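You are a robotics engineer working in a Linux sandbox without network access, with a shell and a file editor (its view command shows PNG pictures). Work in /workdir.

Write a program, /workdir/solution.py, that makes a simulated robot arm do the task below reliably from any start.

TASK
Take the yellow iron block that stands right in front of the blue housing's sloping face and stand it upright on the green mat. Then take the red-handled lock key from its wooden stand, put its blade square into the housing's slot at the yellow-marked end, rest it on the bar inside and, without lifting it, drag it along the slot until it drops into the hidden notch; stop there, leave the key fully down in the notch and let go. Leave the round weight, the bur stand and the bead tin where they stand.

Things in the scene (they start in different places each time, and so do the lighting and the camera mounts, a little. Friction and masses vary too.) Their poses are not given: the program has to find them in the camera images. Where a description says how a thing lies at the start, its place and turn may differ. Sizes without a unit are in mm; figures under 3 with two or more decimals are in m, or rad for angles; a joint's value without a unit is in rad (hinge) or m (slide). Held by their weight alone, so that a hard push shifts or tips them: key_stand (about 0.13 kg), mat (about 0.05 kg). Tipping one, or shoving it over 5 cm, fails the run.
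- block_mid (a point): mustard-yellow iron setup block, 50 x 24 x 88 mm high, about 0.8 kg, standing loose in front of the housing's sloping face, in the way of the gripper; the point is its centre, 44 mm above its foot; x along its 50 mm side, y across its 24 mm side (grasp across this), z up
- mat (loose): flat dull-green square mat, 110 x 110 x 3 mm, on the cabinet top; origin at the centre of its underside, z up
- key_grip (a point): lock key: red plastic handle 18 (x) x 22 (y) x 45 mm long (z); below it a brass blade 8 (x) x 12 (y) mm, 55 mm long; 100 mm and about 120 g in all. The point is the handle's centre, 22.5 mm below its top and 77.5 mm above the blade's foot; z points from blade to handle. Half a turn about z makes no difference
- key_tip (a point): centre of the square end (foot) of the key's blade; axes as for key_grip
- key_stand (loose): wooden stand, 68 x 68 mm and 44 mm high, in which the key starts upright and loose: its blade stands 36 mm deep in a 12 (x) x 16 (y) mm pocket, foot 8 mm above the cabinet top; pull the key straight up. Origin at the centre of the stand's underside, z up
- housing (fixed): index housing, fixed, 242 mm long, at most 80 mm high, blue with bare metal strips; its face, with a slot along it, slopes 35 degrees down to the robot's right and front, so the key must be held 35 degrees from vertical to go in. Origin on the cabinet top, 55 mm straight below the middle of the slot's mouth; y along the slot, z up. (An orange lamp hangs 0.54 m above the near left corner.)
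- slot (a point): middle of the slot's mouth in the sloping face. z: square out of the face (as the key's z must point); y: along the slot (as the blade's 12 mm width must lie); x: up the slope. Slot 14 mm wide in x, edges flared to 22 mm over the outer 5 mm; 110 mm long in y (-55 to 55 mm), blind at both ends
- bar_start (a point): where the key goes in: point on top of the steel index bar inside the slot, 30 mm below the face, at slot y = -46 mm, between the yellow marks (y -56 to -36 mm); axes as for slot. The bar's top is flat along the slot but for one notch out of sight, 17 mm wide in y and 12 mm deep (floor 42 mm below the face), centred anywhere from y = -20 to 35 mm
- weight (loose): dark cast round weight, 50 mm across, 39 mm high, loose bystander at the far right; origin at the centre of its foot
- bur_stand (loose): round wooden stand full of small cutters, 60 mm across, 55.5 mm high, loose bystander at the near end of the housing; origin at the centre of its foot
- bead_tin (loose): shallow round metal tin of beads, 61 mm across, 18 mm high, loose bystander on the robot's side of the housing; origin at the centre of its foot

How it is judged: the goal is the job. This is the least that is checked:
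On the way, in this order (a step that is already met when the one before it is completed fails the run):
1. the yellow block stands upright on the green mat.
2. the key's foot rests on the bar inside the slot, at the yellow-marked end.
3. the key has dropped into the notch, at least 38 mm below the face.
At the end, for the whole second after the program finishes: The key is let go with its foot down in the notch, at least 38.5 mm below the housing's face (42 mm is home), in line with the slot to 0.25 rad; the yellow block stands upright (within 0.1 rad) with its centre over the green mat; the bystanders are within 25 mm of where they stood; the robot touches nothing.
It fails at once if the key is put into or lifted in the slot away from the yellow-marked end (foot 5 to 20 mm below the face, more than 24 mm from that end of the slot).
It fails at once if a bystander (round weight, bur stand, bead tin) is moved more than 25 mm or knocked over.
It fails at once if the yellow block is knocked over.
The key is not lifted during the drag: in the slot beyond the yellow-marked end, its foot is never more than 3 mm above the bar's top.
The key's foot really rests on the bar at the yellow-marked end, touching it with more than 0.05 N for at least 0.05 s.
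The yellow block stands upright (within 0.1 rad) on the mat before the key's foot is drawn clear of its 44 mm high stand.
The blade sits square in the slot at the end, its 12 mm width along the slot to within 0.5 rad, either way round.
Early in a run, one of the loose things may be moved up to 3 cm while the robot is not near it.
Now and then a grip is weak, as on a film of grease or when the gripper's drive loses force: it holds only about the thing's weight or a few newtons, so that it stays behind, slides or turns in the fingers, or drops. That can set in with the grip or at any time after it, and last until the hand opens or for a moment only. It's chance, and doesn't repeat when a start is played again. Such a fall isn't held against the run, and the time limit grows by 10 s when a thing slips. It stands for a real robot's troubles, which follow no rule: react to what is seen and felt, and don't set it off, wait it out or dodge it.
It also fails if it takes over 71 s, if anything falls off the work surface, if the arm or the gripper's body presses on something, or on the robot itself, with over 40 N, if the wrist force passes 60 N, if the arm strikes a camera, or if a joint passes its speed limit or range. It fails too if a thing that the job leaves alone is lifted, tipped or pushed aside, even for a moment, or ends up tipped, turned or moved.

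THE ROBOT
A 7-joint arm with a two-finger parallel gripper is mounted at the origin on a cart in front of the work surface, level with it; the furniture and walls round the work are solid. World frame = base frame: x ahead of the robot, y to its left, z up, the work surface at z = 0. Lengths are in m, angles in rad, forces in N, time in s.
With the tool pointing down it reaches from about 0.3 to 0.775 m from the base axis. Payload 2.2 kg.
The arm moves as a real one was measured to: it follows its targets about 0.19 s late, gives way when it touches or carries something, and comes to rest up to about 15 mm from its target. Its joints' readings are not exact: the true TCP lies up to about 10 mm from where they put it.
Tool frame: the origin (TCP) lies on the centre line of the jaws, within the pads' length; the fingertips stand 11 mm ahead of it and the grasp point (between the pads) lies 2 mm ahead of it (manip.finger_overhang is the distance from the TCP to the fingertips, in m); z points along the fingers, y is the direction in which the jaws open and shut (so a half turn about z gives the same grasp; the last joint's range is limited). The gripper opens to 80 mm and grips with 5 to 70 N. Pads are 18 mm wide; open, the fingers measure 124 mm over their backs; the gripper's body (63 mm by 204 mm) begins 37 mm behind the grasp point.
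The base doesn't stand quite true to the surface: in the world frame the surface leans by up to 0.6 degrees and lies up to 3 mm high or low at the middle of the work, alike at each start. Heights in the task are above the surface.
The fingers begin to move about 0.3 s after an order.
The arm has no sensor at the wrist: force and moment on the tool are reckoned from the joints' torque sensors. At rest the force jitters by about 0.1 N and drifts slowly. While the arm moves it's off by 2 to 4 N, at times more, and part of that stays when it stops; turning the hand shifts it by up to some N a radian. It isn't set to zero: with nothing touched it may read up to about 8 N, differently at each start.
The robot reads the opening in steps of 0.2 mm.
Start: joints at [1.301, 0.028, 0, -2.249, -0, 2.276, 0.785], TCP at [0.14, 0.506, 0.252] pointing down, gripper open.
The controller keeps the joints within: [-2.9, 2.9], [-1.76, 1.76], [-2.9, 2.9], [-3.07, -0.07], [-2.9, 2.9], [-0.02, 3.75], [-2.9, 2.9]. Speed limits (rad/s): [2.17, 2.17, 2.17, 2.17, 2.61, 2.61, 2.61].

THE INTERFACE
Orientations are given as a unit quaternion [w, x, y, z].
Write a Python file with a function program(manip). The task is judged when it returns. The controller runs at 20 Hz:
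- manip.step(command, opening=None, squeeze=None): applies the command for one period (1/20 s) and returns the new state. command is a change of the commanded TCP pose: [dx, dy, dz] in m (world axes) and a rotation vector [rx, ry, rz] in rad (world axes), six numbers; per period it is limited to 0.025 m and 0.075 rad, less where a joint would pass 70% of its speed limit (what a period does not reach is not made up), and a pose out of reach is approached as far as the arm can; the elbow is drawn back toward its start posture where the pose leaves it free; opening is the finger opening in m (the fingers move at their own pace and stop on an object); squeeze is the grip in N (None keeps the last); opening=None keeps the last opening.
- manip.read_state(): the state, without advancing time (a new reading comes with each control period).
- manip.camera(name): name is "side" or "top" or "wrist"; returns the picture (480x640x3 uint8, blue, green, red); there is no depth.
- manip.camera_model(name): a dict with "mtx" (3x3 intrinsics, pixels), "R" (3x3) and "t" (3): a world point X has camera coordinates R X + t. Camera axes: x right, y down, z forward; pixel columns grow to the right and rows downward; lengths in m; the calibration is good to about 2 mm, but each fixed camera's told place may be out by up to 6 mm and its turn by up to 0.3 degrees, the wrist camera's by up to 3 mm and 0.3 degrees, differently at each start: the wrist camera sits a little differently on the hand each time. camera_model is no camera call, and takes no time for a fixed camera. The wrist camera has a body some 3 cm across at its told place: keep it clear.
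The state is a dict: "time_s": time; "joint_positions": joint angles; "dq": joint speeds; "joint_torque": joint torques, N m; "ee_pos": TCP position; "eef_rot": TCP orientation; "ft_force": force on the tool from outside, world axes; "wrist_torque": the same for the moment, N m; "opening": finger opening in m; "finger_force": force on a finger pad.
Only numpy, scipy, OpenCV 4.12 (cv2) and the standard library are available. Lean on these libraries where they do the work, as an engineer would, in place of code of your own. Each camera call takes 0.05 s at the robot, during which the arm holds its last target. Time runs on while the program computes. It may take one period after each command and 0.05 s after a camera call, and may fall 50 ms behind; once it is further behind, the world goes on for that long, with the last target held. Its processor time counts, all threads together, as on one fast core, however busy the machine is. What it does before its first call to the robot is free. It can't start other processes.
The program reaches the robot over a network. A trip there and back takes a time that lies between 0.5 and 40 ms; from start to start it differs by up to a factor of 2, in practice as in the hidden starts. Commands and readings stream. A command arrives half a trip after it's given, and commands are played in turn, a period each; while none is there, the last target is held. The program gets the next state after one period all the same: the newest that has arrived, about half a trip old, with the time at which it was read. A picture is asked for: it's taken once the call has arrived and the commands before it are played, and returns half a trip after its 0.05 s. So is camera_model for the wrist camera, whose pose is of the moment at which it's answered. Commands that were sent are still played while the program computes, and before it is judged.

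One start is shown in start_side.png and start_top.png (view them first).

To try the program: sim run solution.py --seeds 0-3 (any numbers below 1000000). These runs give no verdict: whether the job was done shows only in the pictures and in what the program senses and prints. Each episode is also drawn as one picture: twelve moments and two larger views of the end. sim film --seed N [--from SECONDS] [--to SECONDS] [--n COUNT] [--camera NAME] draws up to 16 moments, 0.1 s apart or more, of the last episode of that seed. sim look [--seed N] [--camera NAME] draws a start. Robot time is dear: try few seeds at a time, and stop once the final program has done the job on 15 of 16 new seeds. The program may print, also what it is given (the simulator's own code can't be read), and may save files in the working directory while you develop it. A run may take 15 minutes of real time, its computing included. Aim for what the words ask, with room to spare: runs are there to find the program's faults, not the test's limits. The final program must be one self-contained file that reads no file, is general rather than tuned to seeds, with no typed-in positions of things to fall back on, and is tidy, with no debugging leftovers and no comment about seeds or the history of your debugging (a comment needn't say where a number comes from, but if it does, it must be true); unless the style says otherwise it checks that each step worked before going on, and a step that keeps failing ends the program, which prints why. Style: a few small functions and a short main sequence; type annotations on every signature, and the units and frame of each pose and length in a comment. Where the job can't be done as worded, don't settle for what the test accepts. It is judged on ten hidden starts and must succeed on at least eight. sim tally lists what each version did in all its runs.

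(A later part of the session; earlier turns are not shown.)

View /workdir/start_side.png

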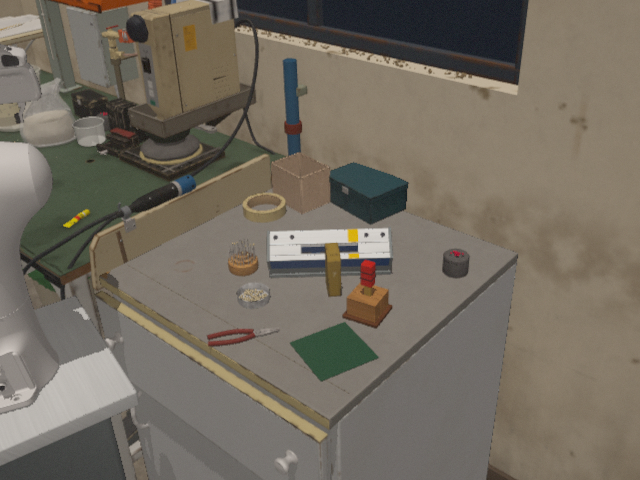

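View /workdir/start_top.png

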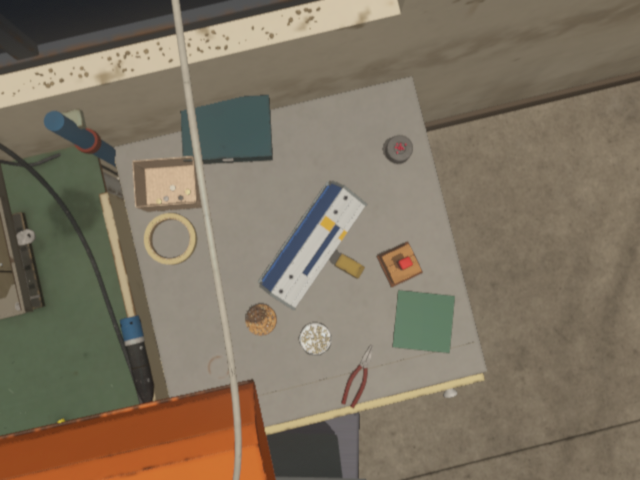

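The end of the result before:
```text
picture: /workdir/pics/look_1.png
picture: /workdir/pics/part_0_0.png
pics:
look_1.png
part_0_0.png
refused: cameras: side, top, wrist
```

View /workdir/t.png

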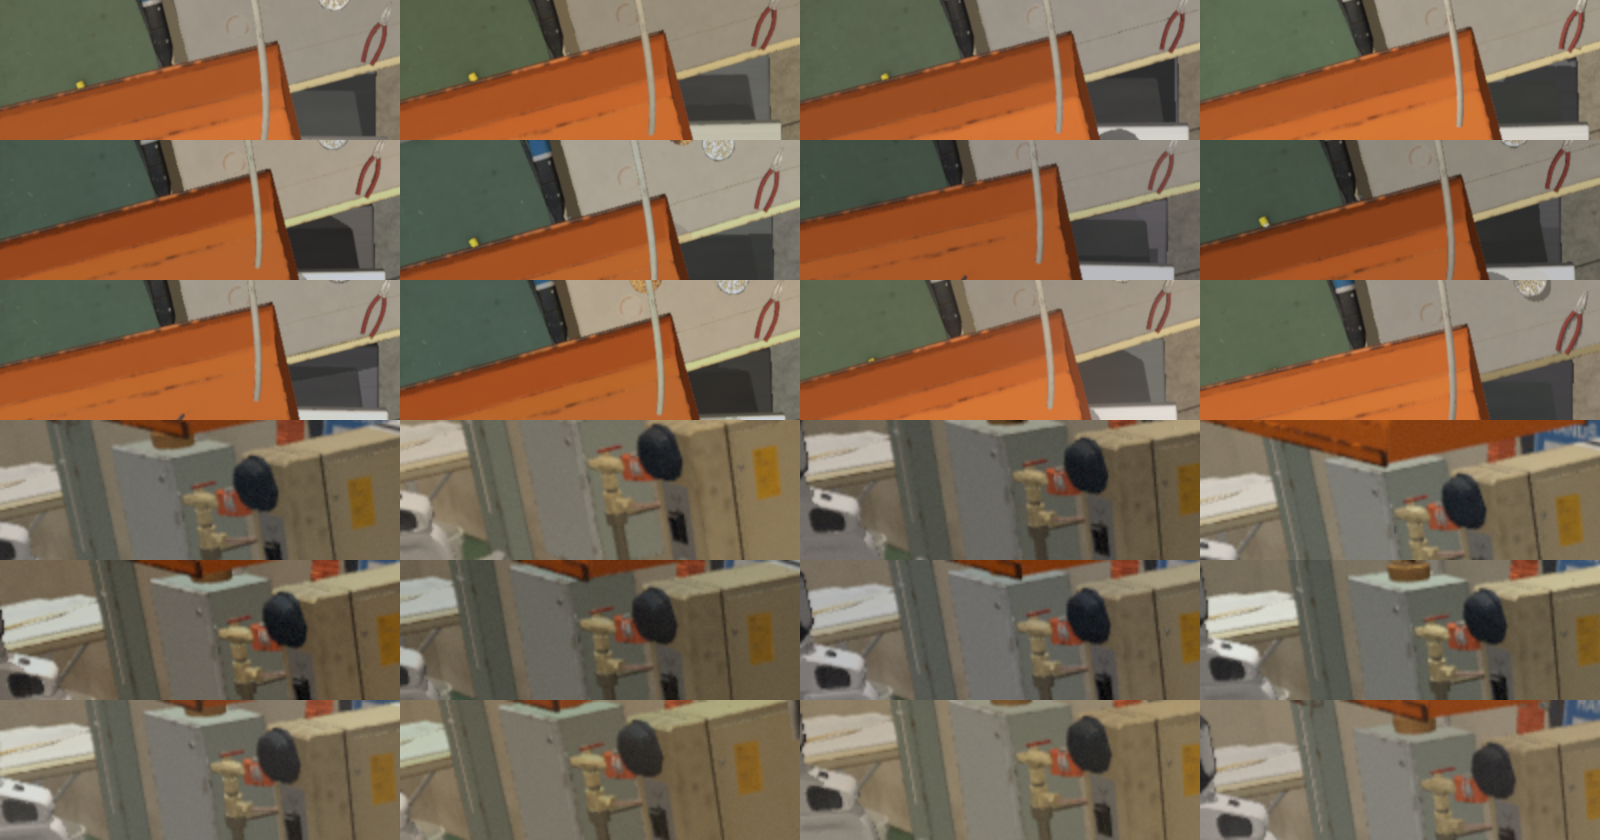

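```bash
cd /workdir; cat > u.py <<'E'
import pickle,cv2,numpy as np
np.set_printoptions(precision=4,suppress=True)
def L(i): return pickle.load(open(f'd/cap{i}.pkl','rb'))
def back(m,uv,z):
    R=m['R'];c=-R.T@m['t'];d=R.T@np.linalg.solve(m['mtx'],[*uv,1]);return c+d*(z-c[2])/d[2]
def proj(m,X):
    p=(np.atleast_2d(X)@m['R'].T+m['t'])@m['mtx'].T;return p[:,:2]/p[:,2:]
E
python3 -c "
from u import *
d=L(3)
print(back(d['side_m'],(93,22),.54),back(d['side_m'],(190,0),.54),back(d['side_m'],(10,0),.54))
for uv in [(272,369),(0,432),(302,480)]: print(back(d['top_m'],uv,.54))
d=L(0)
for uv in [(425,72),(505,368),(130,140),(215,400)]: print(back(d['top_m'],uv,.0))
"
```

View /workdir/pics/part_0_0.png

View /workdir/pics/look_1.png

```text
[0.2533 0.0099 0.54  ] [0.43   0.0713 0.54  ] [0.1976 0.2682 0.54  ]
[0.411  0.0131 0.54  ]
[0.3456 0.3397 0.54  ]
[ 0.2795 -0.0191  0.54  ]
[ 0.9292 -0.2294  0.    ]
[ 0.3616 -0.3782  0.    ]
[0.7953 0.3397 0.    ]
[0.2999 0.1703 0.    ]
```

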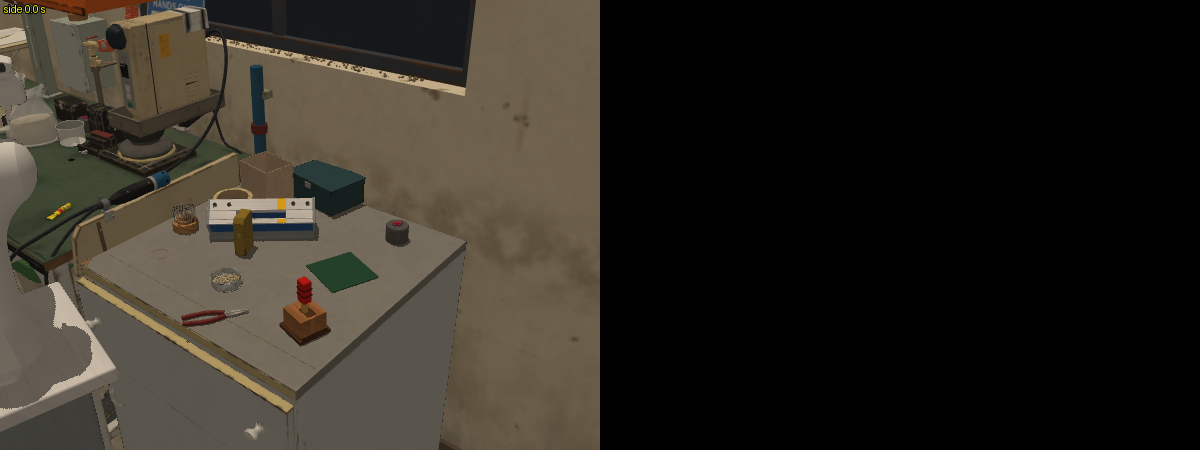

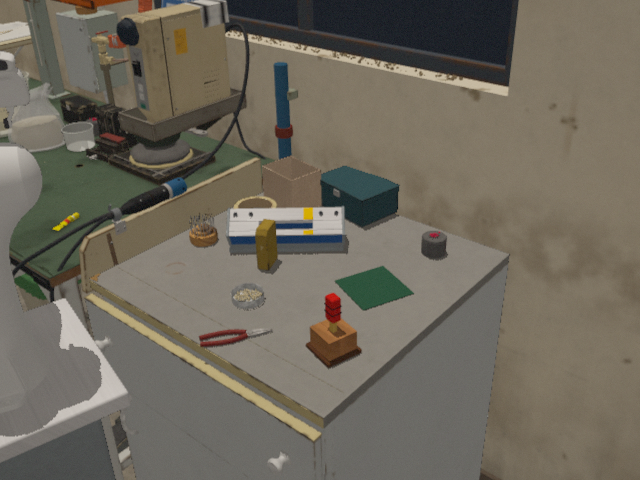

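```bash
cd /workdir; cat > e1.py <<'E'
import numpy as np, cv2, pickle
from scipy.spatial.transform import Rotation as Ro
np.set_printoptions(precision=3,suppress=True,linewidth=200)
def program(manip):
    s=manip.read_state(); log=[]
    rot=lambda s:Ro.from_quat(s['eef_rot'],scalar_first=True)
    P=s['ee_pos'].copy(); R=rot(s)
    def down(y): return Ro.from_euler('z',y)*Ro.from_euler('x',np.pi)
    def go(r,a,z,yaw,T):
        nonlocal P,R,s
        r0=np.hypot(*P[:2]);a0=np.arctan2(P[1],P[0]);z0=P[2];R0=R;w=(down(yaw)*R0.inv()).as_rotvec()
        n=int(T*20)
        for i in range(1,n+11):
            u=min(1,i/n);u=u*u*(3-2*u)
            rr=r0+(r-r0)*u;aa=a0+(a-a0)*u
            p=np.array([rr*np.cos(aa),rr*np.sin(aa),z0+(z-z0)*u]);Rn=Ro.from_rotvec(w*u)*R0
            s=manip.step(np.r_[p-P,(Rn*R.inv()).as_rotvec()]);P=p;R=Rn
            log.append((s,P,R.as_quat()))
            if i%15==0: print(round(s['time_s'],2),s['ee_pos'],P-s['ee_pos'],s['joint_positions'],s['ft_force'])
            if np.linalg.norm(s['ft_force'])>18: print('contact',s); return False
        return True
    ok=go(.32,1.3,.2,1.3,1.5) and go(.32,-.5,.2,-.5,3) and go(.5,-.45,.2,-.45,1.5) and go(.52,0.05,.17,0,6)
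    pickle.dump(log,open('/workdir/d/e1.pkl','wb'))
E
sim run e1.py --seeds 0; ls pics
```

```text
seed 0: stopped at 9.95 s: the arm or the gripper's body pressed on something with over 40 N (arm forearm on hood_lamp_c0) (9.95 s)
  peaks (forces smoothed over 0.04 s; joint_speed as a share of its limit): {'wrist_N': 0.8, 'joint_speed': 0.32}
  printed:
    0.75 [0.125 0.454 0.228] [-0.013 -0.047 -0.003] [ 1.301 -0.068  0.    -2.429  0.     2.327  0.785] [ 1.379  3.182 -3.658]
    1.5 [0.089 0.322 0.199] [-0.003 -0.013  0.001] [ 1.301 -0.421  0.    -2.877  0.     2.421  0.785] [ 1.161  3.63  -4.06 ]
    2.75 [0.131 0.292 0.199] [ 0.036 -0.019  0.001] [ 1.188 -0.478 -0.052 -2.926 -0.023  2.425  0.798] [ 1.897  1.711 -3.179]
    3.5 [0.268 0.175 0.196] [ 0.027 -0.05   0.004] [ 0.778 -0.481 -0.238 -2.926 -0.162  2.425  0.888] [ 6.886  0.637 -3.813]
    4.25 [ 0.32  -0.023  0.195] [-0.008 -0.047  0.005] [ 0.302 -0.507 -0.444 -2.926 -0.321  2.425  1.001] [ 9.921 -5.078 -3.318]
    5.0 [ 0.287 -0.144  0.195] [-0.006 -0.01   0.005] [ 0.005 -0.537 -0.563 -2.926 -0.415  2.413  1.074] [ 6.175 -9.026 -4.633]
    6.25 [ 0.322 -0.168  0.206] [ 0.042 -0.019 -0.006] [ 0.047 -0.415 -0.584 -2.801 -0.334  2.428  1.037] [ 6.561 -7.386 -3.257]
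    7.0 [ 0.437 -0.21   0.202] [ 0.014 -0.008 -0.002] [ 0.07   0.003 -0.516 -2.437 -0.008  2.448  0.805] [ 7.087 -8.743 -4.67 ]
    8.25 [ 0.451 -0.21   0.197] [0.005 0.002 0.002] [-0.107  0.049 -0.326 -2.394  0.008  2.448  0.792] [ 5.905 -9.934 -2.621]
    9.0 [ 0.461 -0.188  0.195] [ 0.008  0.005 -0.   ] [-0.154  0.053 -0.23  -2.392  0.008  2.448  0.792] [ 6.283 -8.984 -2.779]
    9.75 [ 0.469 -0.177  0.191] [ 0.016  0.031 -0.001] [-0.196  0.072 -0.163 -2.378  0.008  2.448  0.78 ] [ 7.353 -9.931 -3.764]
seed 0 drawn, picture: /workdir/pics/film_13_0.png
1 run
film_13_0.png
look_1.png
part_0_0.png
```

View /workdir/pics/film_13_0.png

```bash
cd /workdir; sim film --seed 0 --from 9.0 --to 9.95 --n 2 --camera top;  sim film --seed 0 --from 9.0 --to 9.95 --n 2 --camera side; ls d
```

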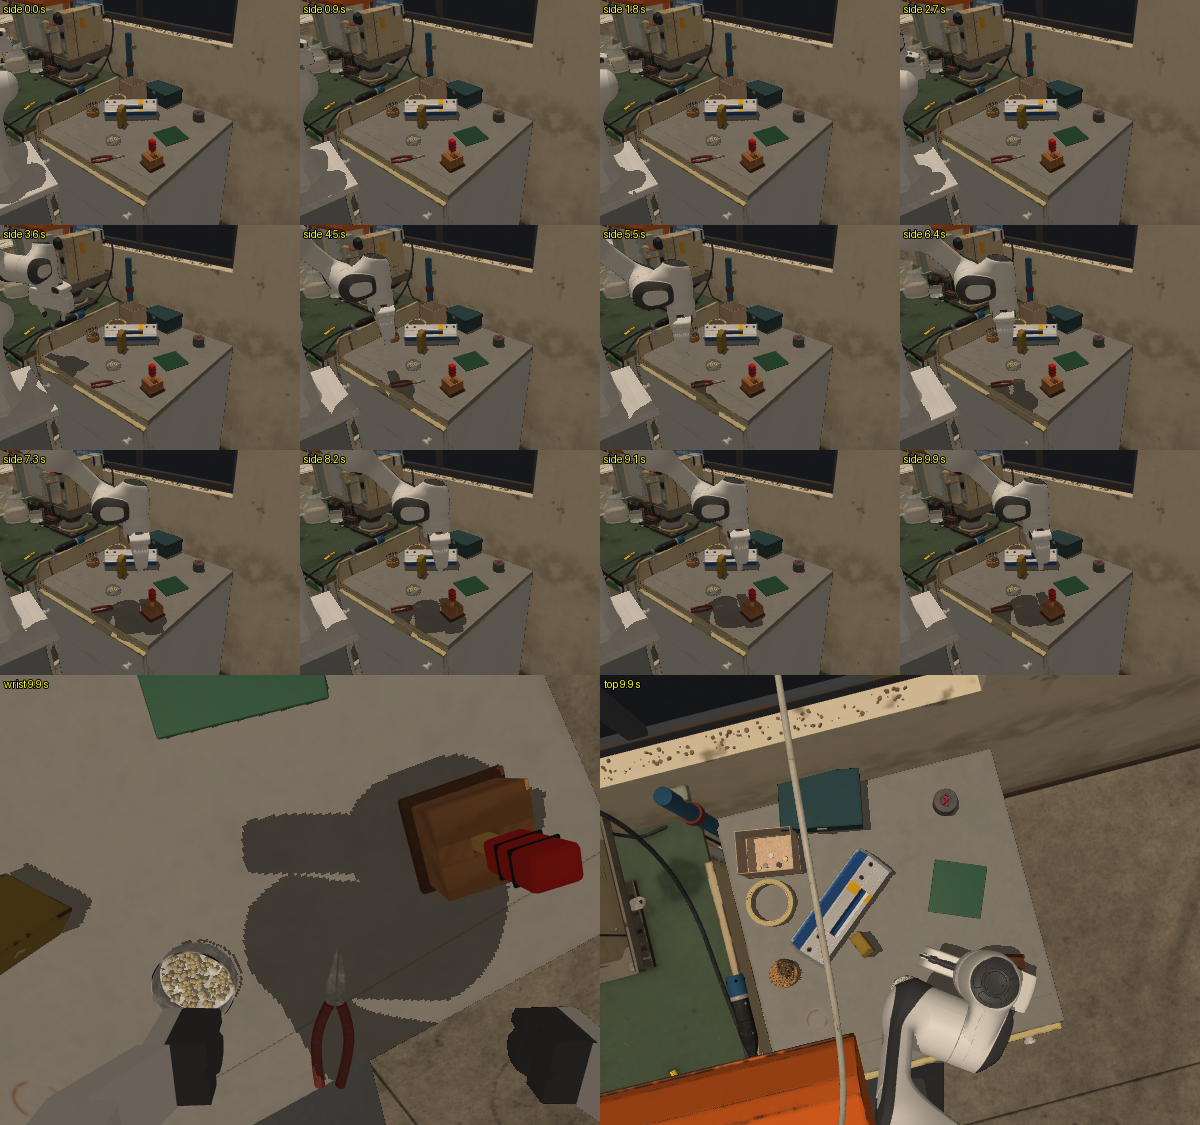

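```text
picture: /workdir/pics/part_1_0.png
picture: /workdir/pics/part_2_0.png
cap0.pkl
cap1.pkl
cap10.pkl
cap11.pkl
cap2.pkl
cap3.pkl
cap4.pkl
cap5.pkl
cap6.pkl
cap7.pkl
cap8.pkl
cap9.pkl
```

```bash
cd /workdir; cat > kin.py <<'E'
import numpy as np
from scipy.spatial.transform import Rotation as Ro
from scipy.optimize import least_squares
DH=[(0,.333,0),(0,0,-np.pi/2),(0,.316,np.pi/2),(.0825,0,np.pi/2),(-.0825,.384,-np.pi/2),(0,0,np.pi/2),(.088,0,np.pi/2)]
def frames(q):
    T=np.eye(4);F=[]
    for (a,d,al),t in zip(DH,q):
        c,s,ca,sa=np.cos(t),np.sin(t),np.cos(al),np.sin(al)
        T=T@np.array([[c,-s,0,a],[s*ca,c*ca,-sa,-d*sa],[s*sa,c*sa,ca,d*ca],[0,0,0,1]]);F.append(T)
    E=np.eye(4);E[:3,:3]=Ro.from_euler('z',-np.pi/4).as_matrix();E[2,3]=.107+.1034
    F.append(T@E);return F
LO=np.array([-2.9,-1.76,-2.9,-3.07,-2.9,-.02,-2.9]);HI=np.array([2.9,1.76,2.9,-.07,2.9,3.75,2.9])
def ik(p,R,j3=0,q0=(-.3,.3,0,-2.2,0,2.4,.785)):
    def f(x):
        q=np.insert(x,2,j3);T=frames(q)[-1]
        return np.r_[T[:3,3]-p,.3*Ro.from_matrix(T[:3,:3]@R.T).as_rotvec()]
    r=least_squares(f,np.delete(q0,2));return np.insert(r.x,2,j3),np.linalg.norm(r.fun)
CAPS=[(2,(0,0,-.22),(0,0,-.07),.06),(3,(0,0,-.06),(0,0,.06),.06),(4,(0,0,-.31),(0,0,-.21),.06),(4,(0,.08,-.2),(0,.08,-.06),.03),(4,(0,.03,-.24),(0,.08,-.16),.04),(4,(0,.08,0),(0,.03,0),.05),(5,(0,0,-.07),(0,0,.01),.05),(6,(0,0,-.06),(0,0,.08),.045)]
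c=np.array([.411,.013]);u=np.array([-.2,.98]);v=np.array([-.98,-.2])
def clear(q):
    F=frames(q);o=[]
    for i,a,b,r in CAPS:
        P=np.linspace(a,b,8)@F[i][:3,:3].T+F[i][:3,3]
        A=np.c_[(P[:,:2]-c)@u,(P[:,:2]-c)@v,P[:,2]]
        lo=np.array([0,0,.54]);hi=np.array([.7,.168,.64])
        d=np.maximum(lo-A,A-hi);o.append((np.linalg.norm(np.maximum(d,0),axis=1)+np.minimum(d.max(1),0)).min()-r)
    return np.array(o)
E
cat > c.py <<'E'
from u import *
from kin import *
print(frames([1.3009,0.0305,0.0001,-2.2492,0,2.276,0.7854])[-1])
for q in [[1.301,.028,0,-2.249,0,2.276,.785],[0.778,-0.481,-0.238,-2.926,-0.162,2.425,0.888],[0.302,-0.507,-0.444,-2.926,-0.321,2.425,1.001],[0.07,0.003,-0.516,-2.437,-0.008,2.448,0.805],[-0.107,0.049,-0.326,-2.394,0.008,2.448,0.792],[-0.154,0.053,-0.23,-2.392,0.008,2.448,0.792],[-0.196,0.072,-0.163,-2.378,0.008,2.448,0.78]]:
    print(clear(q))
for i in range(12):
    d=L(i);h=cv2.cvtColor(d['top'],cv2.COLOR_BGR2HSV)
    print(i)
    for nm,m,z in [('yel',cv2.inRange(h,(18,130,70),(32,255,255)),.075),('red',cv2.inRange(h,(0,170,130),(4,255,255))|cv2.inRange(h,(175,170,130),(180,255,255)),.1),('grn',cv2.inRange(h,(50,50,50),(80,255,255)),0)]:
        n,l,st,ce=cv2.connectedComponentsWithStats(m)
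        print('  ',nm,[(back(d['top_m'],ce[k],z)[:2].round(3).tolist(),int(st[k,4]),h[l==k].mean(0).astype(int).tolist()) for k in range(1,n) if st[k,4]>20 and 220<ce[k][0]<520 and 80<ce[k][1]<400])
E
python3 c.py
```

```text
[[ 0.2665  0.9638 -0.001   0.1398]
 [ 0.9638 -0.2665 -0.0036  0.5055]
 [-0.0037 -0.     -1.      0.2483]
 [ 0.      0.      0.      1.    ]]
[ 0.1743  0.0826  0.0515  0.1073  0.1086  0.0534  0.0353 -0.0251]
[0.2405 0.212  0.0704 0.089  0.1004 0.086  0.0838 0.0307]
[0.2493 0.2452 0.0907 0.066  0.0752 0.0858 0.0859 0.0337]
[ 0.1766  0.0747  0.0273 -0.0039  0.0028  0.1179  0.1229  0.1863]
[ 0.1659  0.0608  0.0204 -0.0013  0.0059  0.1233  0.1283  0.1902]
[ 0.1652  0.0599  0.0099 -0.0134 -0.0066  0.1138  0.1184  0.1731]
[ 0.1611  0.0549  0.0041 -0.0174 -0.0101  0.1131  0.1175  0.1682]
0
   yel [([0.632, 0.05], 120, [21, 175, 205]), ([0.61, 0.02], 40, [21, 169, 195]), ([0.521, 0.032], 370, [20, 153, 149])]
   red [([0.467, -0.266], 118, [1, 193, 190])]
   grn [([0.636, -0.162], 3132, [67, 72, 112])]
1
   yel [([0.704, -0.062], 125, [22, 176, 213]), ([0.693, -0.095], 37, [21, 168, 211]), ([0.666, -0.132], 449, [20, 161, 137])]
   red [([0.542, -0.152], 109, [2, 198, 196])]
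   grn [([0.432, -0.257], 3242, [63, 78, 103])]
2
   yel [([0.633, 0.046], 119, [21, 177, 187]), ([0.619, 0.012], 38, [21, 173, 181]), ([0.583, -0.017], 329, [20, 152, 150])]
   red [([0.529, -0.14], 106, [1, 180, 192])]
   grn [([0.487, -0.27], 2827, [65, 52, 133])]
3
   yel [([0.621, -0.002], 113, [20, 180, 178]), ([0.6, -0.031], 34, [20, 172, 172]), ([0.525, -0.034], 330, [20, 154, 161])]
   red [([0.398, -0.235], 112, [1, 195, 189])]
   grn [([0.601, -0.18], 3088, [66, 83, 107])]
4
   yel [([0.676, -0.069], 103, [26, 174, 196]), ([0.657, -0.098], 28, [26, 163, 194]), ([0.562, -0.097], 352, [20, 159, 163])]
   red [([0.424, -0.303], 98, [2, 182, 188])]
   grn [([0.605, -0.203], 3035, [59, 57, 133])]
5
   yel [([0.658, -0.035], 109, [23, 176, 198]), ([0.647, -0.068], 33, [23, 168, 194]), ([0.605, -0.101], 369, [21, 156, 161])]
   red [([0.39, -0.26], 106, [1, 184, 190])]
   grn [([0.629, -0.238], 3155, [65, 73, 124])]
6
   yel [([0.639, -0.054], 105, [21, 161, 179]), ([0.621, -0.085], 29, [21, 155, 176]), ([0.582, -0.112], 264, [20, 137, 152])]
   red [([0.429, -0.206], 41, [2, 171, 174])]
   grn [([0.588, -0.244], 2984, [66, 58, 118])]
7
   yel [([0.666, -0.0], 122, [22, 181, 181]), ([0.646, -0.03], 37, [22, 170, 177]), ([0.585, -0.042], 345, [20, 158, 142])]
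   red [([0.674, -0.198], 108, [2, 186, 177])]
   grn [([0.416, -0.271], 3180, [66, 72, 107])]
8
   yel [([0.709, -0.072], 110, [22, 178, 194]), ([0.695, -0.105], 35, [21, 167, 188]), ([0.64, -0.135], 352, [21, 157, 155])]
   red [([0.389, -0.268], 112, [1, 191, 187])]
   grn [([0.563, -0.244], 3058, [65, 64, 127])]
9
   yel [([0.625, 0.015], 110, [26, 172, 199]), ([0.613, -0.019], 34, [26, 165, 193]), ([0.553, -0.048], 358, [20, 161, 170]), ([0.407, 0.099], 26, [18, 134, 189])]
   red [([0.687, -0.12], 102, [2, 185, 191])]
   grn [([0.778, 0.041], 23, [78, 55, 86]), ([0.765, 0.094], 24, [79, 57, 73]), ([0.474, -0.235], 3068, [56, 63, 134])]
10
   yel [([0.662, -0.057], 106, [21, 167, 219]), ([0.641, -0.086], 31, [21, 159, 217]), ([0.55, -0.08], 300, [20, 141, 161])]
   red [([0.62, -0.211], 102, [1, 180, 196])]
   grn [([0.495, -0.285], 49, [58, 50, 133]), ([0.445, -0.287], 142, [58, 51, 135]), ([0.41, -0.317], 55, [58, 51, 134]), ([0.414, -0.233], 24, [57, 50, 136]), ([0.398, -0.286], 82, [58, 50, 135])]
11
   yel [([0.666, -0.07], 115, [21, 180, 172]), ([0.643, -0.097], 36, [21, 167, 167]), ([0.573, -0.097], 375, [20, 154, 148])]
   red [([0.659, -0.229], 106, [1, 196, 183])]
   grn [([0.531, -0.216], 3223, [68, 87, 99])]
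```

```bash
cd /workdir; sed -i 's/.107+.1034/.107+.1012/; s/hi=np.array(\[.7,/hi=np.array([.4,/' kin.py; cat > c.py <<'E'
from kin import *
np.set_printoptions(precision=3,suppress=True,linewidth=200)
def tool(az,tilt): # tool x toward azimuth az, hand leaning away from az
    return (Ro.from_euler('z',az)*Ro.from_euler('y',-tilt)*Ro.from_euler('x',np.pi)).as_matrix()
for p,az in [((.521,.032),40),((.583,-.017),70),((.525,-.034),45),((.553,-.048),68),((.562,-.097),55),((.666,-.132),85),((.605,-.1),65)]:
    print('block',p,az)
    for z in (.07,.1,.17):
      o=[]
      for t in (0,20,35,45,55,65):
        q,e=ik(np.array([*p,z]),tool(np.radians(az),np.radians(t)));o.append(clear(q).min())
      print('  ',z,np.array(o),q)
for p,az in [((.585,.065),52),((.585,.06),67),((.575,.02),57),((.57,.01),72),((.66,-.08),77)]:
    print('slot',p,az)
    a=np.radians(az);R=tool(a,np.radians(35));s=np.array([np.sin(a),-np.cos(a),0])
    for y,h in [(.046,.12),(.046,.09),(.046,.05),(-.035,.05),(-.035,.08)]:
        q,e=ik(np.array([*p,.055])+s*y-R[:,2]*h,R);print('  ',y,h,clear(q).min().round(3),q)
for p in [(.529,-.14),(.542,-.152),(.43,-.206),(.687,-.12),(.39,-.26),(.636,-.162),(.6,-.18),(.53,-.216),(.416,-.27)]:
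    print('key',p,np.array([clear(ik(np.array([*p,z]),tool(0,0))[0]).min() for z in (.09,.14,.2,.25)]))
E
python3 c.py
```

```text
block (0.521, 0.032) 40
   0.07 [-0.08  -0.075 -0.068 -0.048 -0.017  0.018] [-0.309  0.897  0.    -2.292 -0.989  4.302  0.742]
   0.1 [-0.09  -0.096 -0.054 -0.064 -0.043 -0.009] [-0.314  0.805  0.    -2.342 -1.01   4.279  0.781]
   0.17 [-0.091 -0.079 -0.082 -0.08  -0.043 -0.057] [-0.329  0.592  0.    -2.422 -1.083  4.213  0.91 ]
block (0.583, -0.017) 70
   0.07 [-0.059 -0.058 -0.062 -0.067 -0.065 -0.05 ] [-0.296  0.668  0.    -1.996  1.404  1.979 -1.832]
   0.1 [-0.056 -0.044 -0.047 -0.052 -0.059 -0.065] [-0.298  0.596  0.    -2.029  1.387  1.972 -1.79 ]
   0.17 [-0.064 -0.049 -0.031 -0.016 -0.024 -0.034] [-0.301  0.437  0.    -2.083  1.342  1.948 -1.68 ]
block (0.525, -0.034) 45
   0.07 [-0.049 -0.061 -0.042  0.     0.027  0.057] [-0.493  0.939  0.    -2.109 -1.323  4.251  0.886]
   0.1 [-0.054 -0.062 -0.048 -0.029  0.008  0.035] [-0.496  0.854  0.    -2.153 -1.345  4.242  0.93 ]
   0.17 [-0.062 -0.061 -0.055 -0.042 -0.026 -0.009] [-0.288  0.203  0.    -2.446  1.795  2.186 -1.822]
block (0.553, -0.048) 68
   0.07 [-0.046 -0.045 -0.049 -0.054 -0.06  -0.044] [-0.37   0.625  0.    -2.076  1.387  1.969 -1.876]
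   0.1 [-0.043 -0.032 -0.033 -0.038 -0.045 -0.05 ] [-0.371  0.551  0.    -2.109  1.369  1.96  -1.832]
   0.17 [-0.053 -0.04  -0.021 -0.004 -0.009 -0.019] [-0.376  0.386  0.    -2.163  1.322  1.933 -1.717]
block (0.562, -0.097) 55
   0.07 [-0.051 -0.049 -0.05  -0.052 -0.05   0.092] [-0.573  1.108  0.    -1.596 -1.733  4.304  1.265]
   0.1 [-0.036 -0.032 -0.034 -0.036 -0.04  -0.036] [-0.43   0.537  0.    -2.135  1.52   2.038 -1.834]
   0.17 [-0.029 -0.019 -0.005  0.001 -0.005 -0.012] [-0.432  0.37   0.    -2.192  1.463  2.029 -1.711]
block (0.666, -0.132) 85
   0.07 [-0.03  -0.019  0.004  0.028  0.051  0.067] [-0.453  1.073  0.    -1.231  1.01   1.613 -1.589]
   0.1 [-0.046 -0.035 -0.012  0.012  0.04   0.06 ] [-0.455  1.008  0.    -1.272  1.009  1.599 -1.569]
   0.17 [-0.067 -0.064 -0.042 -0.019  0.006  0.034] [-0.459  0.876  0.    -1.33   1.005  1.556 -1.508]
block (0.605, -0.1) 65
   0.07 [-0.071 -0.069 -0.066 -0.055 -0.034 -0.009] [-0.423  0.738  0.    -1.863  1.346  1.948 -1.77 ]
   0.1 [-0.058 -0.055 -0.057 -0.06  -0.044 -0.024] [-0.424  0.669  0.    -1.896  1.331  1.939 -1.732]
   0.17 [-0.028 -0.024 -0.026 -0.03  -0.036 -0.036] [-0.428  0.519  0.    -1.949  1.294  1.912 -1.633]
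slot (0.585, 0.065) 52
   0.046 0.12 -0.05 [-0.085  0.301  0.    -2.226  1.148  2.587 -1.197]
   0.046 0.09 -0.054 [-0.052  0.378  0.    -2.18   1.211  2.616 -1.238]
   0.046 0.05 -0.06 [-0.011  0.481  0.    -2.109  1.289  2.647 -1.288]
   -0.035 0.05 -0.092 [ 0.108  0.362  0.    -2.3    1.514  2.717 -1.424]
   -0.035 0.08 -0.095 [ 0.077  0.275  0.    -2.361  1.435  2.7   -1.366]
slot (0.585, 0.06) 67
   0.046 0.12 -0.027 [-0.141  0.385  0.    -2.08   0.948  2.391 -1.265]
   0.046 0.09 -0.042 [-0.105  0.446  0.    -2.056  0.997  2.43  -1.292]
   0.046 0.05 -0.062 [-0.059  0.532  0.    -2.012  1.061  2.474 -1.328]
   -0.035 0.05 -0.073 [ 0.012  0.379  0.    -2.266  1.227  2.55  -1.457]
   -0.035 0.08 -0.066 [-0.027  0.304  0.    -2.305  1.157  2.519 -1.413]
slot (0.575, 0.02) 57
   0.046 0.12 -0.017 [-0.198  0.321  0.    -2.185  1.036  2.473 -1.258]
   0.046 0.09 -0.027 [-0.161  0.389  0.    -2.152  1.093  2.509 -1.292]
   0.046 0.05 -0.05 [-0.115  0.484  0.    -2.098  1.168  2.549 -1.336]
   -0.035 0.05 -0.065 [-0.023  0.344  0.    -2.325  1.36   2.619 -1.468]
   -0.035 0.08 -0.06 [-0.06   0.262  0.    -2.374  1.28   2.594 -1.414]
slot (0.57, 0.01) 72
   0.046 0.12 -0.03 [-0.245  0.407  0.    -2.034  0.854  2.28  -1.343]
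   0.046 0.09 -0.043 [-0.209  0.458  0.    -2.024  0.898  2.325 -1.367]
   0.046 0.05 -0.061 [-0.161  0.533  0.    -1.999  0.959  2.377 -1.399]
   -0.035 0.05 -0.035 [-0.121  0.369  0.    -2.273  1.087  2.453 -1.524]
   -0.035 0.08 -0.029 [-0.163  0.303  0.    -2.297  1.02   2.414 -1.484]
slot (0.66, -0.08) 77
   0.046 0.12 -0.018 [-0.359  0.752  0.    -1.449  0.678  2.006 -1.274]
   0.046 0.09 -0.013 [-0.331  0.784  0.    -1.46   0.7    2.053 -1.285]
   0.046 0.05 -0.002 [-0.294  0.835  0.    -1.46   0.731  2.111 -1.299]
   -0.035 0.05 -0.063 [-0.288  0.619  0.    -1.839  0.81   2.231 -1.433]
   -0.035 0.08 -0.061 [-0.321  0.574  0.    -1.842  0.775  2.186 -1.414]
key (0.529, -0.14) [-0.027 -0.006 -0.028 -0.036]
key (0.542, -0.152) [-0.034 -0.009 -0.018 -0.025]
key (0.43, -0.206) [ 0.013  0.014 -0.006 -0.018]
key (0.687, -0.12) [-0.027 -0.049 -0.071 -0.06 ]
key (0.39, -0.26) [0.025 0.045 0.024 0.013]
key (0.636, -0.162) [-0.056 -0.062 -0.042 -0.028]
key (0.6, -0.18) [-0.063 -0.043 -0.022 -0.006]
key (0.53, -0.216) [-0.032 -0.01   0.016  0.015]
key (0.416, -0.27) [0.014 0.039 0.038 0.025]
```

```bash
cd /workdir; cat > e2.py <<'E'
import numpy as np, cv2, pickle
from scipy.spatial.transform import Rotation as Ro
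np.set_printoptions(precision=3,suppress=True,linewidth=200)
def program(manip):
    s=manip.read_state(); log=[]
    rot=lambda s:Ro.from_quat(s['eef_rot'],scalar_first=True)
    P=s['ee_pos'].copy(); R=rot(s)
    def tool(az,tilt,spin): return Ro.from_euler('z',az)*Ro.from_euler('y',-tilt)*Ro.from_euler('z',spin)*Ro.from_euler('x',np.pi)
    def go(r,a,z,yaw,T,tilt=0,spin=0,hold=5):
        nonlocal P,R,s
        r0=np.hypot(*P[:2]);a0=np.arctan2(P[1],P[0]);z0=P[2];R0=R;w=(tool(yaw,tilt,spin)*R0.inv()).as_rotvec()
        n=int(T*20)
        for i in range(1,n+hold+1):
            u=min(1,i/n);u=u*u*(3-2*u)
            rr=r0+(r-r0)*u;aa=a0+(a-a0)*u
            p=np.array([rr*np.cos(aa),rr*np.sin(aa),z0+(z-z0)*u]);Rn=Ro.from_rotvec(w*u)*R0
            s=manip.step(np.r_[p-P,(Rn*R.inv()).as_rotvec()]);P=p;R=Rn
            log.append((s,P,R.as_quat()))
            if i%20==0: print(round(s['time_s'],2),P-s['ee_pos'],(R*rot(s).inv()).as_rotvec(),s['joint_positions'],s['ft_force'])
        print()
    go(.32,1.3,.2,1.3,1.2);go(.32,-1,.2,-1,3);go(.58,-1,.2,-1,2,hold=80)
    go(.58,-1,.15,0,2,.61,hold=140)
    go(.58,-1,.15,0,2,.61,-1.6,hold=0);go(.58,-1,.15,0,2,.61,-3.14,hold=140)
    go(.58,-1,.15,0,2,1.0,-3.14,hold=100)
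    go(.58,-1,.15,0,3,0,-3.14,hold=100)
    pickle.dump(log,open('/workdir/d/e2.pkl','wb'))
E
sim run e2.py --seeds 0
```

```text
seed 0: ran (47.01 s)
  peaks (forces smoothed over 0.04 s; joint_speed as a share of its limit): {'wrist_N': 0.98, 'joint_speed': 0.63}
  printed:
    1.0 [-0.012 -0.045 -0.004] [ 0.039 -0.011 -0.001] [ 1.301 -0.282  0.    -2.722  0.     2.4    0.785] [ 0.189  2.016 -4.244]
    
    2.45 [ 0.045 -0.043  0.002] [ 0.013 -0.021 -0.2  ] [ 1.009 -0.48  -0.134 -2.927 -0.085  2.425  0.836] [ 3.669  2.3   -3.535]
    3.45 [-0.022 -0.064  0.005] [-0.002 -0.007 -0.227] [ 0.214 -0.509 -0.484 -2.922 -0.352  2.425  1.019] [ 7.968 -5.848 -1.97 ]
    4.45 [-0.011 -0.007  0.004] [-0.004  0.001 -0.046] [-0.37  -0.584 -0.702 -2.917 -0.533  2.372  1.156] [  5.083 -12.983  -4.3  ]
    
    5.7 [ 0.025 -0.044 -0.006] [-0.009  0.017  0.01 ] [-0.306 -0.315 -0.73  -2.692 -0.293  2.434  1.01 ] [  5.584 -11.779  -4.849]
    6.7 [ 0.007 -0.012 -0.   ] [ 0.023 -0.006  0.006] [-0.464  0.249 -0.541 -2.153  0.159  2.376  0.687] [  6.002 -11.3    -4.014]
    7.7 [-0.001 -0.003  0.005] [ 0.006  0.008 -0.   ] [-0.63   0.276 -0.376 -2.105  0.148  2.366  0.687] [  6.011 -10.931  -4.132]
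    8.7 [-0.002 -0.001  0.008] [ 0.002  0.006 -0.007] [-0.74   0.276 -0.264 -2.097  0.107  2.366  0.708] [  4.28  -12.046  -2.776]
    9.7 [-0.002 -0.001  0.008] [ 0.     0.007 -0.007] [-0.816  0.272 -0.186 -2.096  0.079  2.366  0.727] [  4.168 -13.299  -2.936]
    10.7 [-0.002 -0.001  0.007] [-0.001  0.008 -0.007] [-0.867  0.269 -0.133 -2.096  0.06   2.366  0.74 ] [  4.795 -12.996  -2.192]
    
    11.7 [-0.004  0.002 -0.001] [-0.06  -0.093  0.148] [-1.025  0.263  0.015 -2.202  0.267  2.606  0.218] [ 7.183 -9.78  -2.09 ]
    12.7 [ 0.005 -0.005  0.001] [-0.01  -0.045  0.041] [-1.393  0.313  0.348 -2.253  0.94   2.668 -1.073] [ 7.235 -4.882  1.068]
    13.7 [ 0.004 -0.004  0.002] [ 0.003 -0.025  0.005] [-1.403  0.321  0.354 -2.244  0.963  2.652 -1.134] [ 6.009 -5.929  1.3  ]
    14.7 [ 0.003 -0.005  0.001] [ 0.002 -0.021  0.005] [-1.403  0.321  0.354 -2.243  0.969  2.649 -1.139] [ 5.911 -5.467  1.037]
    15.7 [ 0.003 -0.004  0.002] [ 0.002 -0.021  0.005] [-1.392  0.321  0.343 -2.242  0.974  2.646 -1.142] [ 6.452 -5.896  1.181]
    16.7 [ 0.003 -0.004  0.002] [ 0.002 -0.021  0.005] [-1.382  0.321  0.332 -2.241  0.978  2.644 -1.145] [ 5.989 -4.745  0.84 ]
    17.7 [ 0.003 -0.004  0.002] [ 0.002 -0.021  0.005] [-1.374  0.321  0.324 -2.24   0.981  2.642 -1.147] [ 5.889 -5.943  0.01 ]
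    18.7 [ 0.003 -0.004  0.002] [ 0.002 -0.021  0.005] [-1.368  0.321  0.318 -2.239  0.984  2.641 -1.148] [ 6.321 -5.978  0.404]
    19.7 [ 0.003 -0.004  0.002] [ 0.001 -0.021  0.005] [-1.364  0.321  0.314 -2.238  0.985  2.64  -1.149] [ 6.85  -5.699  0.396]
    
    20.7 [ 0.003 -0.004  0.004] [ 0.15  -0.02  -0.208] [-1.314  0.321  0.262 -2.235  1.012  2.63  -0.629] [ 6.554 -8.505  1.181]
    21.7 [ 0.003 -0.003  0.005] [ 0.048 -0.024 -0.059] [-1.25   0.321  0.198 -2.23   1.03   2.62   0.344] [  0.604 -13.92   -2.43 ]
    
    22.7 [ 0.003 -0.003  0.006] [ 0.141 -0.026 -0.2  ] [-1.231  0.321  0.177 -2.228  1.034  2.614  0.944] [ -1.197 -12.906  -6.719]
    23.7 [ 0.003 -0.003  0.006] [ 0.039 -0.027 -0.058] [-1.197  0.321  0.141 -2.225  1.04   2.602  1.888] [-7.044 -6.785 -6.912]
    24.7 [ 0.002 -0.004  0.006] [ 0.006 -0.026 -0.01 ] [-1.199  0.321  0.144 -2.225  1.04   2.602  1.946] [-7.468 -5.751 -7.917]
    25.7 [ 0.001 -0.004  0.005] [ 0.003 -0.018 -0.008] [-1.228  0.321  0.173 -2.225  1.04   2.602  1.947] [-6.645 -6.915 -6.626]
    26.7 [ 0.001 -0.004  0.004] [ 0.    -0.011 -0.007] [-1.25   0.321  0.195 -2.225  1.04   2.602  1.947] [-7.939 -7.537 -8.265]
    27.7 [ 0.    -0.004  0.003] [-0.001 -0.006 -0.006] [-1.266  0.321  0.211 -2.225  1.04   2.602  1.947] [-6.441 -6.198 -8.528]
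    28.7 [-0.    -0.004  0.002] [-0.003 -0.003 -0.005] [-1.278  0.321  0.223 -2.225  1.04   2.602  1.948] [-5.759 -5.648 -8.216]
    29.7 [-0.    -0.004  0.002] [-0.003 -0.001 -0.005] [-1.287  0.321  0.232 -2.225  1.038  2.602  1.949] [-6.068 -6.329 -9.13 ]
    30.7 [-0.001 -0.004  0.002] [-0.004 -0.    -0.005] [-1.294  0.321  0.239 -2.225  1.035  2.602  1.95 ] [-5.494 -5.779 -7.987]
    
    31.7 [ 0.001 -0.003  0.002] [-0.006 -0.088  0.007] [-1.367  0.332  0.286 -2.225  1.191  2.557  1.798] [-4.689 -5.637 -8.73 ]
    32.7 [ 0.003 -0.005  0.003] [-0.012 -0.053  0.   ] [-1.463  0.366  0.307 -2.225  1.431  2.379  1.532] [-4.085 -6.126 -8.86 ]
    33.7 [ 0.003 -0.005  0.003] [-0.012 -0.041 -0.   ] [-1.467  0.368  0.307 -2.225  1.441  2.369  1.521] [-4.815 -5.578 -8.632]
    34.7 [ 0.002 -0.005  0.003] [-0.013 -0.039 -0.   ] [-1.467  0.368  0.307 -2.225  1.442  2.368  1.52 ] [-4.582 -5.925 -7.814]
    35.7 [ 0.002 -0.005  0.003] [-0.013 -0.038 -0.   ] [-1.467  0.368  0.307 -2.225  1.443  2.367  1.52 ] [-4.535 -6.7   -8.92 ]
    36.7 [ 0.002 -0.005  0.002] [-0.013 -0.037 -0.   ] [-1.467  0.368  0.307 -2.225  1.444  2.366  1.519] [-4.959 -6.419 -8.314]
    37.7 [ 0.002 -0.005  0.002] [-0.013 -0.037 -0.   ] [-1.467  0.368  0.307 -2.225  1.444  2.366  1.519] [-4.556 -7.297 -8.333]
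    
    38.7 [-0.    -0.004  0.007] [-0.011  0.088 -0.008] [-1.406  0.361  0.293 -2.215  1.32   2.474  1.648] [-3.606 -6.666 -9.194]
    39.7 [-0.001 -0.004  0.006] [-0.018  0.089 -0.013] [-1.14   0.323  0.114 -2.209  0.574  2.621  2.391] [-5.815 -6.348 -5.952]
    40.7 [-0.    -0.007  0.001] [-0.004  0.03  -0.006] [-0.878  0.332 -0.121 -2.139  0.108  2.479  2.843] [-8.623 -6.008 -2.821]
    41.7 [-0.    -0.005  0.002] [-0.003  0.015 -0.005] [-0.847  0.339 -0.15  -2.13   0.103  2.469  2.85 ] [-7.272 -5.577 -4.202]
    42.7 [-0.    -0.005  0.002] [-0.003  0.015 -0.005] [-0.847  0.339 -0.15  -2.13   0.103  2.469  2.85 ] [-7.053 -5.955 -4.378]
    43.7 [-0.    -0.005  0.002] [-0.003  0.015 -0.005] [-0.847  0.339 -0.15  -2.13   0.103  2.469  2.85 ] [-7.339 -5.66  -4.185]
    44.7 [-0.    -0.005  0.002] [-0.003  0.015 -0.005] [-0.847  0.339 -0.15  -2.13   0.103  2.469  2.85 ] [-7.54  -5.821 -4.398]
    45.7 [-0.    -0.005  0.002] [-0.003  0.015 -0.005] [-0.847  0.339 -0.15  -2.13   0.103  2.469  2.85 ] [-7.459 -6.231 -4.434]
seed 0 drawn, picture: /workdir/pics/film_14_0.png
1 run
```

```bash
cd /workdir; cat >> kin.py <<'E'
REST=np.array([1.301,.028,0,-2.249,0,2.276,.785])
def jac(F):
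    p=F[-1][:3,3];return np.array([np.r_[np.cross(f[:3,2],p-f[:3,3]),f[:3,2]] for f in F[:7]]).T
def ctl(q,P,R,k=.04,w=np.array([0,1,1,1,1,1,1.]),it=2):
    for i in range(it):
        F=frames(q);J=jac(F);T=F[-1]
        e=np.r_[P-T[:3,3],Ro.from_matrix(R@T[:3,:3].T).as_rotvec()]
        Ji=np.linalg.pinv(J);q=q+Ji@e
        if i==0:q=q+(np.eye(7)-Ji@J)@(k*w*(REST-q))
    return q
E
cat > f.py <<'E'
from kin import *
import pickle
np.set_printoptions(precision=3,suppress=True,linewidth=200)
log=pickle.load(open('d/e2.pkl','rb'))
Q=np.array([l[0]['joint_positions'] for l in log]);RR=[Ro.from_quat(l[2]).as_matrix() for l in log]
def sim(x):
    q=Q[0].copy();o=[]
    for l,R in zip(log,RR): q=ctl(q,l[1],R,1,np.r_[0,x[0],x[1],x[0],x[2],x[0],x[3]]);o.append(q)
    return np.array(o)
r=least_squares(lambda x:(sim(x)[:-4]-Q[4:])[:,[0,2]].ravel(),[.04]*4,max_nfev=10);print(r.x,np.std(r.fun))
for x in (r.x,[.04]*4):
  o=sim(x);print(np.std((o[:-4]-Q[4:])[:,[0,2]]))
  for i in range(20,len(Q)-4,40):print(i/20,o[i],o[i]-Q[i+4])
E
python3 f.py
```

```text
[-0.042  0.022  0.007  0.001] 0.05012515740449086
0.05012515740449086
1.0 [ 1.3   -0.467 -0.    -2.913 -0.     2.446  0.786] [-0.001 -0.048 -0.    -0.036 -0.     0.026  0.   ]
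3.0 [ 0.345 -0.52  -0.37  -2.934 -0.277  2.424  0.982] [-0.035 -0.022  0.043 -0.011  0.02  -0.001  0.002]
5.0 [-0.517 -0.471 -0.551 -2.867 -0.37   2.422  1.051] [-0.137  0.09   0.165  0.014  0.157  0.051 -0.115]
7.0 [-0.596  0.279 -0.417 -2.087  0.156  2.338  0.679] [-0.03   0.003  0.024  0.023 -0.003 -0.028 -0.008]
9.0 [-0.723  0.267 -0.285 -2.088  0.103  2.342  0.714] [ 0.062 -0.007 -0.067  0.008  0.013 -0.024 -0.005]
11.0 [-0.833  0.25  -0.175 -2.127  0.105  2.416  0.628] [ 0.076 -0.018 -0.083 -0.02   0.045  0.009 -0.04 ]
13.0 [-1.352  0.327  0.296 -2.22   1.009  2.617 -1.172] [ 0.051  0.006 -0.058  0.023  0.049 -0.036 -0.041]
15.0 [-1.374  0.329  0.319 -2.222  1.     2.623 -1.167] [ 0.023  0.008 -0.03   0.021  0.028 -0.025 -0.026]
17.0 [-1.392  0.331  0.337 -2.223  0.992  2.627 -1.163] [-0.015  0.01   0.01   0.017  0.012 -0.016 -0.017]
19.0 [-1.407  0.333  0.353 -2.223  0.986  2.631 -1.16 ] [-0.041  0.012  0.037  0.015  0.001 -0.009 -0.011]
21.0 [-1.309  0.324  0.252 -2.218  1.026  2.606  0.021] [-0.041  0.003  0.036  0.013 -0.001 -0.016  0.024]
23.0 [-1.213  0.319  0.152 -2.214  1.061  2.583  1.557] [-0.01  -0.002  0.003  0.012  0.023 -0.022  0.005]
25.0 [-1.228  0.319  0.167 -2.215  1.056  2.586  1.942] [-0.012 -0.002  0.006  0.01   0.016 -0.015 -0.004]
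27.0 [-1.263  0.321  0.203 -2.216  1.043  2.595  1.949] [-0.004 -0.    -0.001  0.009  0.003 -0.007  0.002]
29.0 [-1.289  0.323  0.231 -2.217  1.033  2.602  1.954] [-0.006  0.001  0.003  0.007 -0.006 -0.     0.006]
31.0 [-1.328  0.327  0.264 -2.218  1.074  2.594  1.909] [-0.014  0.005  0.008  0.007  0.028 -0.008 -0.034]
33.0 [-1.481  0.381  0.312 -2.211  1.471  2.341  1.483] [-0.014  0.013  0.005  0.014  0.031 -0.028 -0.038]
35.0 [-1.45   0.378  0.279 -2.211  1.479  2.33   1.482] [ 0.017  0.009 -0.028  0.014  0.036 -0.037 -0.038]
37.0 [-1.424  0.375  0.252 -2.21   1.485  2.322  1.481] [ 0.042  0.007 -0.055  0.015  0.041 -0.044 -0.038]
39.0 [-1.221  0.318  0.168 -2.216  0.995  2.603  2.   ] [ 0.058 -0.016 -0.059 -0.001  0.027  0.001 -0.008]
41.0 [-0.875  0.348 -0.126 -2.108  0.068  2.452  2.879] [-0.028  0.009  0.024  0.022 -0.036 -0.017  0.029]
43.0 [-0.897  0.347 -0.105 -2.109  0.056  2.453  2.887] [-0.049  0.008  0.046  0.022 -0.048 -0.017  0.037]
45.0 [-0.912  0.346 -0.089 -2.109  0.048  2.453  2.893] [-0.064  0.007  0.061  0.022 -0.056 -0.016  0.042]
0.4042233933260067
1.0 [ 1.3   -0.467 -0.    -2.913 -0.     2.446  0.786] [-0.001 -0.048 -0.    -0.036 -0.     0.026  0.   ]
3.0 [ 0.279 -0.51  -0.291 -2.937 -0.217  2.433  0.939] [-0.101 -0.012  0.123 -0.014  0.08   0.008 -0.041]
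5.0 [-0.796 -0.425 -0.233 -2.877 -0.151  2.457  0.894] [-0.417  0.136  0.484  0.004  0.376  0.085 -0.272]
7.0 [-0.901  0.257 -0.102 -2.089  0.036  2.345  0.761] [-0.335 -0.019  0.339  0.021 -0.123 -0.021  0.073]
9.0 [-0.961  0.256 -0.04  -2.089  0.014  2.345  0.776] [-0.176 -0.017  0.178  0.007 -0.076 -0.021  0.056]
11.0 [-1.008  0.246  0.003 -2.128  0.039  2.418  0.673] [-0.098 -0.022  0.095 -0.021 -0.021  0.012  0.005]
13.0 [-1.757  0.401  0.712 -2.249  0.781  2.731 -1.035] [-0.354  0.08   0.357 -0.005 -0.178  0.078  0.097]
15.0 [-2.1    0.58   1.026 -2.295  0.274  2.846 -0.683] [-0.702  0.259  0.678 -0.053 -0.698  0.199  0.458]
17.0 [-2.238  0.734  1.115 -2.298 -0.206  2.852 -0.334] [-0.861  0.413  0.787 -0.058 -1.186  0.209  0.812]
19.0 [-2.267  0.778  1.132 -2.292 -0.333  2.84  -0.242] [-0.901  0.457  0.816 -0.053 -1.317  0.199  0.907]
21.0 [-2.136  0.613  1.053 -2.3    0.17   2.855  0.596] [-0.868  0.292  0.837 -0.069 -0.856  0.232  0.599]
23.0 [-1.687  0.382  0.641 -2.243  0.834  2.709  1.689] [-0.484  0.06   0.492 -0.017 -0.204  0.104  0.137]
25.0 [-1.344  0.327  0.287 -2.22   1.012  2.615  1.966] [-0.128  0.005  0.127  0.005 -0.028  0.013  0.019]
27.0 [-1.227  0.319  0.167 -2.215  1.056  2.586  1.942] [ 0.032 -0.002 -0.038  0.01   0.016 -0.015 -0.005]
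29.0 [-1.183  0.318  0.12  -2.213  1.072  2.575  1.934] [ 0.101 -0.003 -0.108  0.012  0.033 -0.026 -0.014]
31.0 [-1.183  0.319  0.113 -2.212  1.124  2.557  1.884] [ 0.131 -0.002 -0.143  0.013  0.078 -0.045 -0.059]
33.0 [-1.387  0.372  0.213 -2.21   1.494  2.31   1.48 ] [ 0.079  0.004 -0.094  0.015  0.054 -0.059 -0.041]
35.0 [-1.423  0.375  0.251 -2.21   1.485  2.321  1.481] [ 0.044  0.007 -0.057  0.015  0.043 -0.046 -0.039]
37.0 [-1.437  0.377  0.266 -2.21   1.482  2.326  1.482] [ 0.029  0.008 -0.041  0.014  0.038 -0.04  -0.037]
39.0 [-1.217  0.317  0.163 -2.216  0.997  2.602  2.   ] [ 0.062 -0.016 -0.064 -0.001  0.029  0.    -0.009]
41.0 [-0.641  0.369 -0.364 -2.105  0.201  2.442  2.789] [ 0.206  0.03  -0.213  0.025  0.097 -0.028 -0.062]
43.0 [-0.524  0.389 -0.484 -2.102  0.274  2.432  2.739] [ 0.324  0.05  -0.333  0.028  0.171 -0.038 -0.111]
45.0 [-0.476  0.4   -0.533 -2.1    0.306  2.426  2.718] [ 0.372  0.061 -0.383  0.03   0.203 -0.044 -0.133]
```

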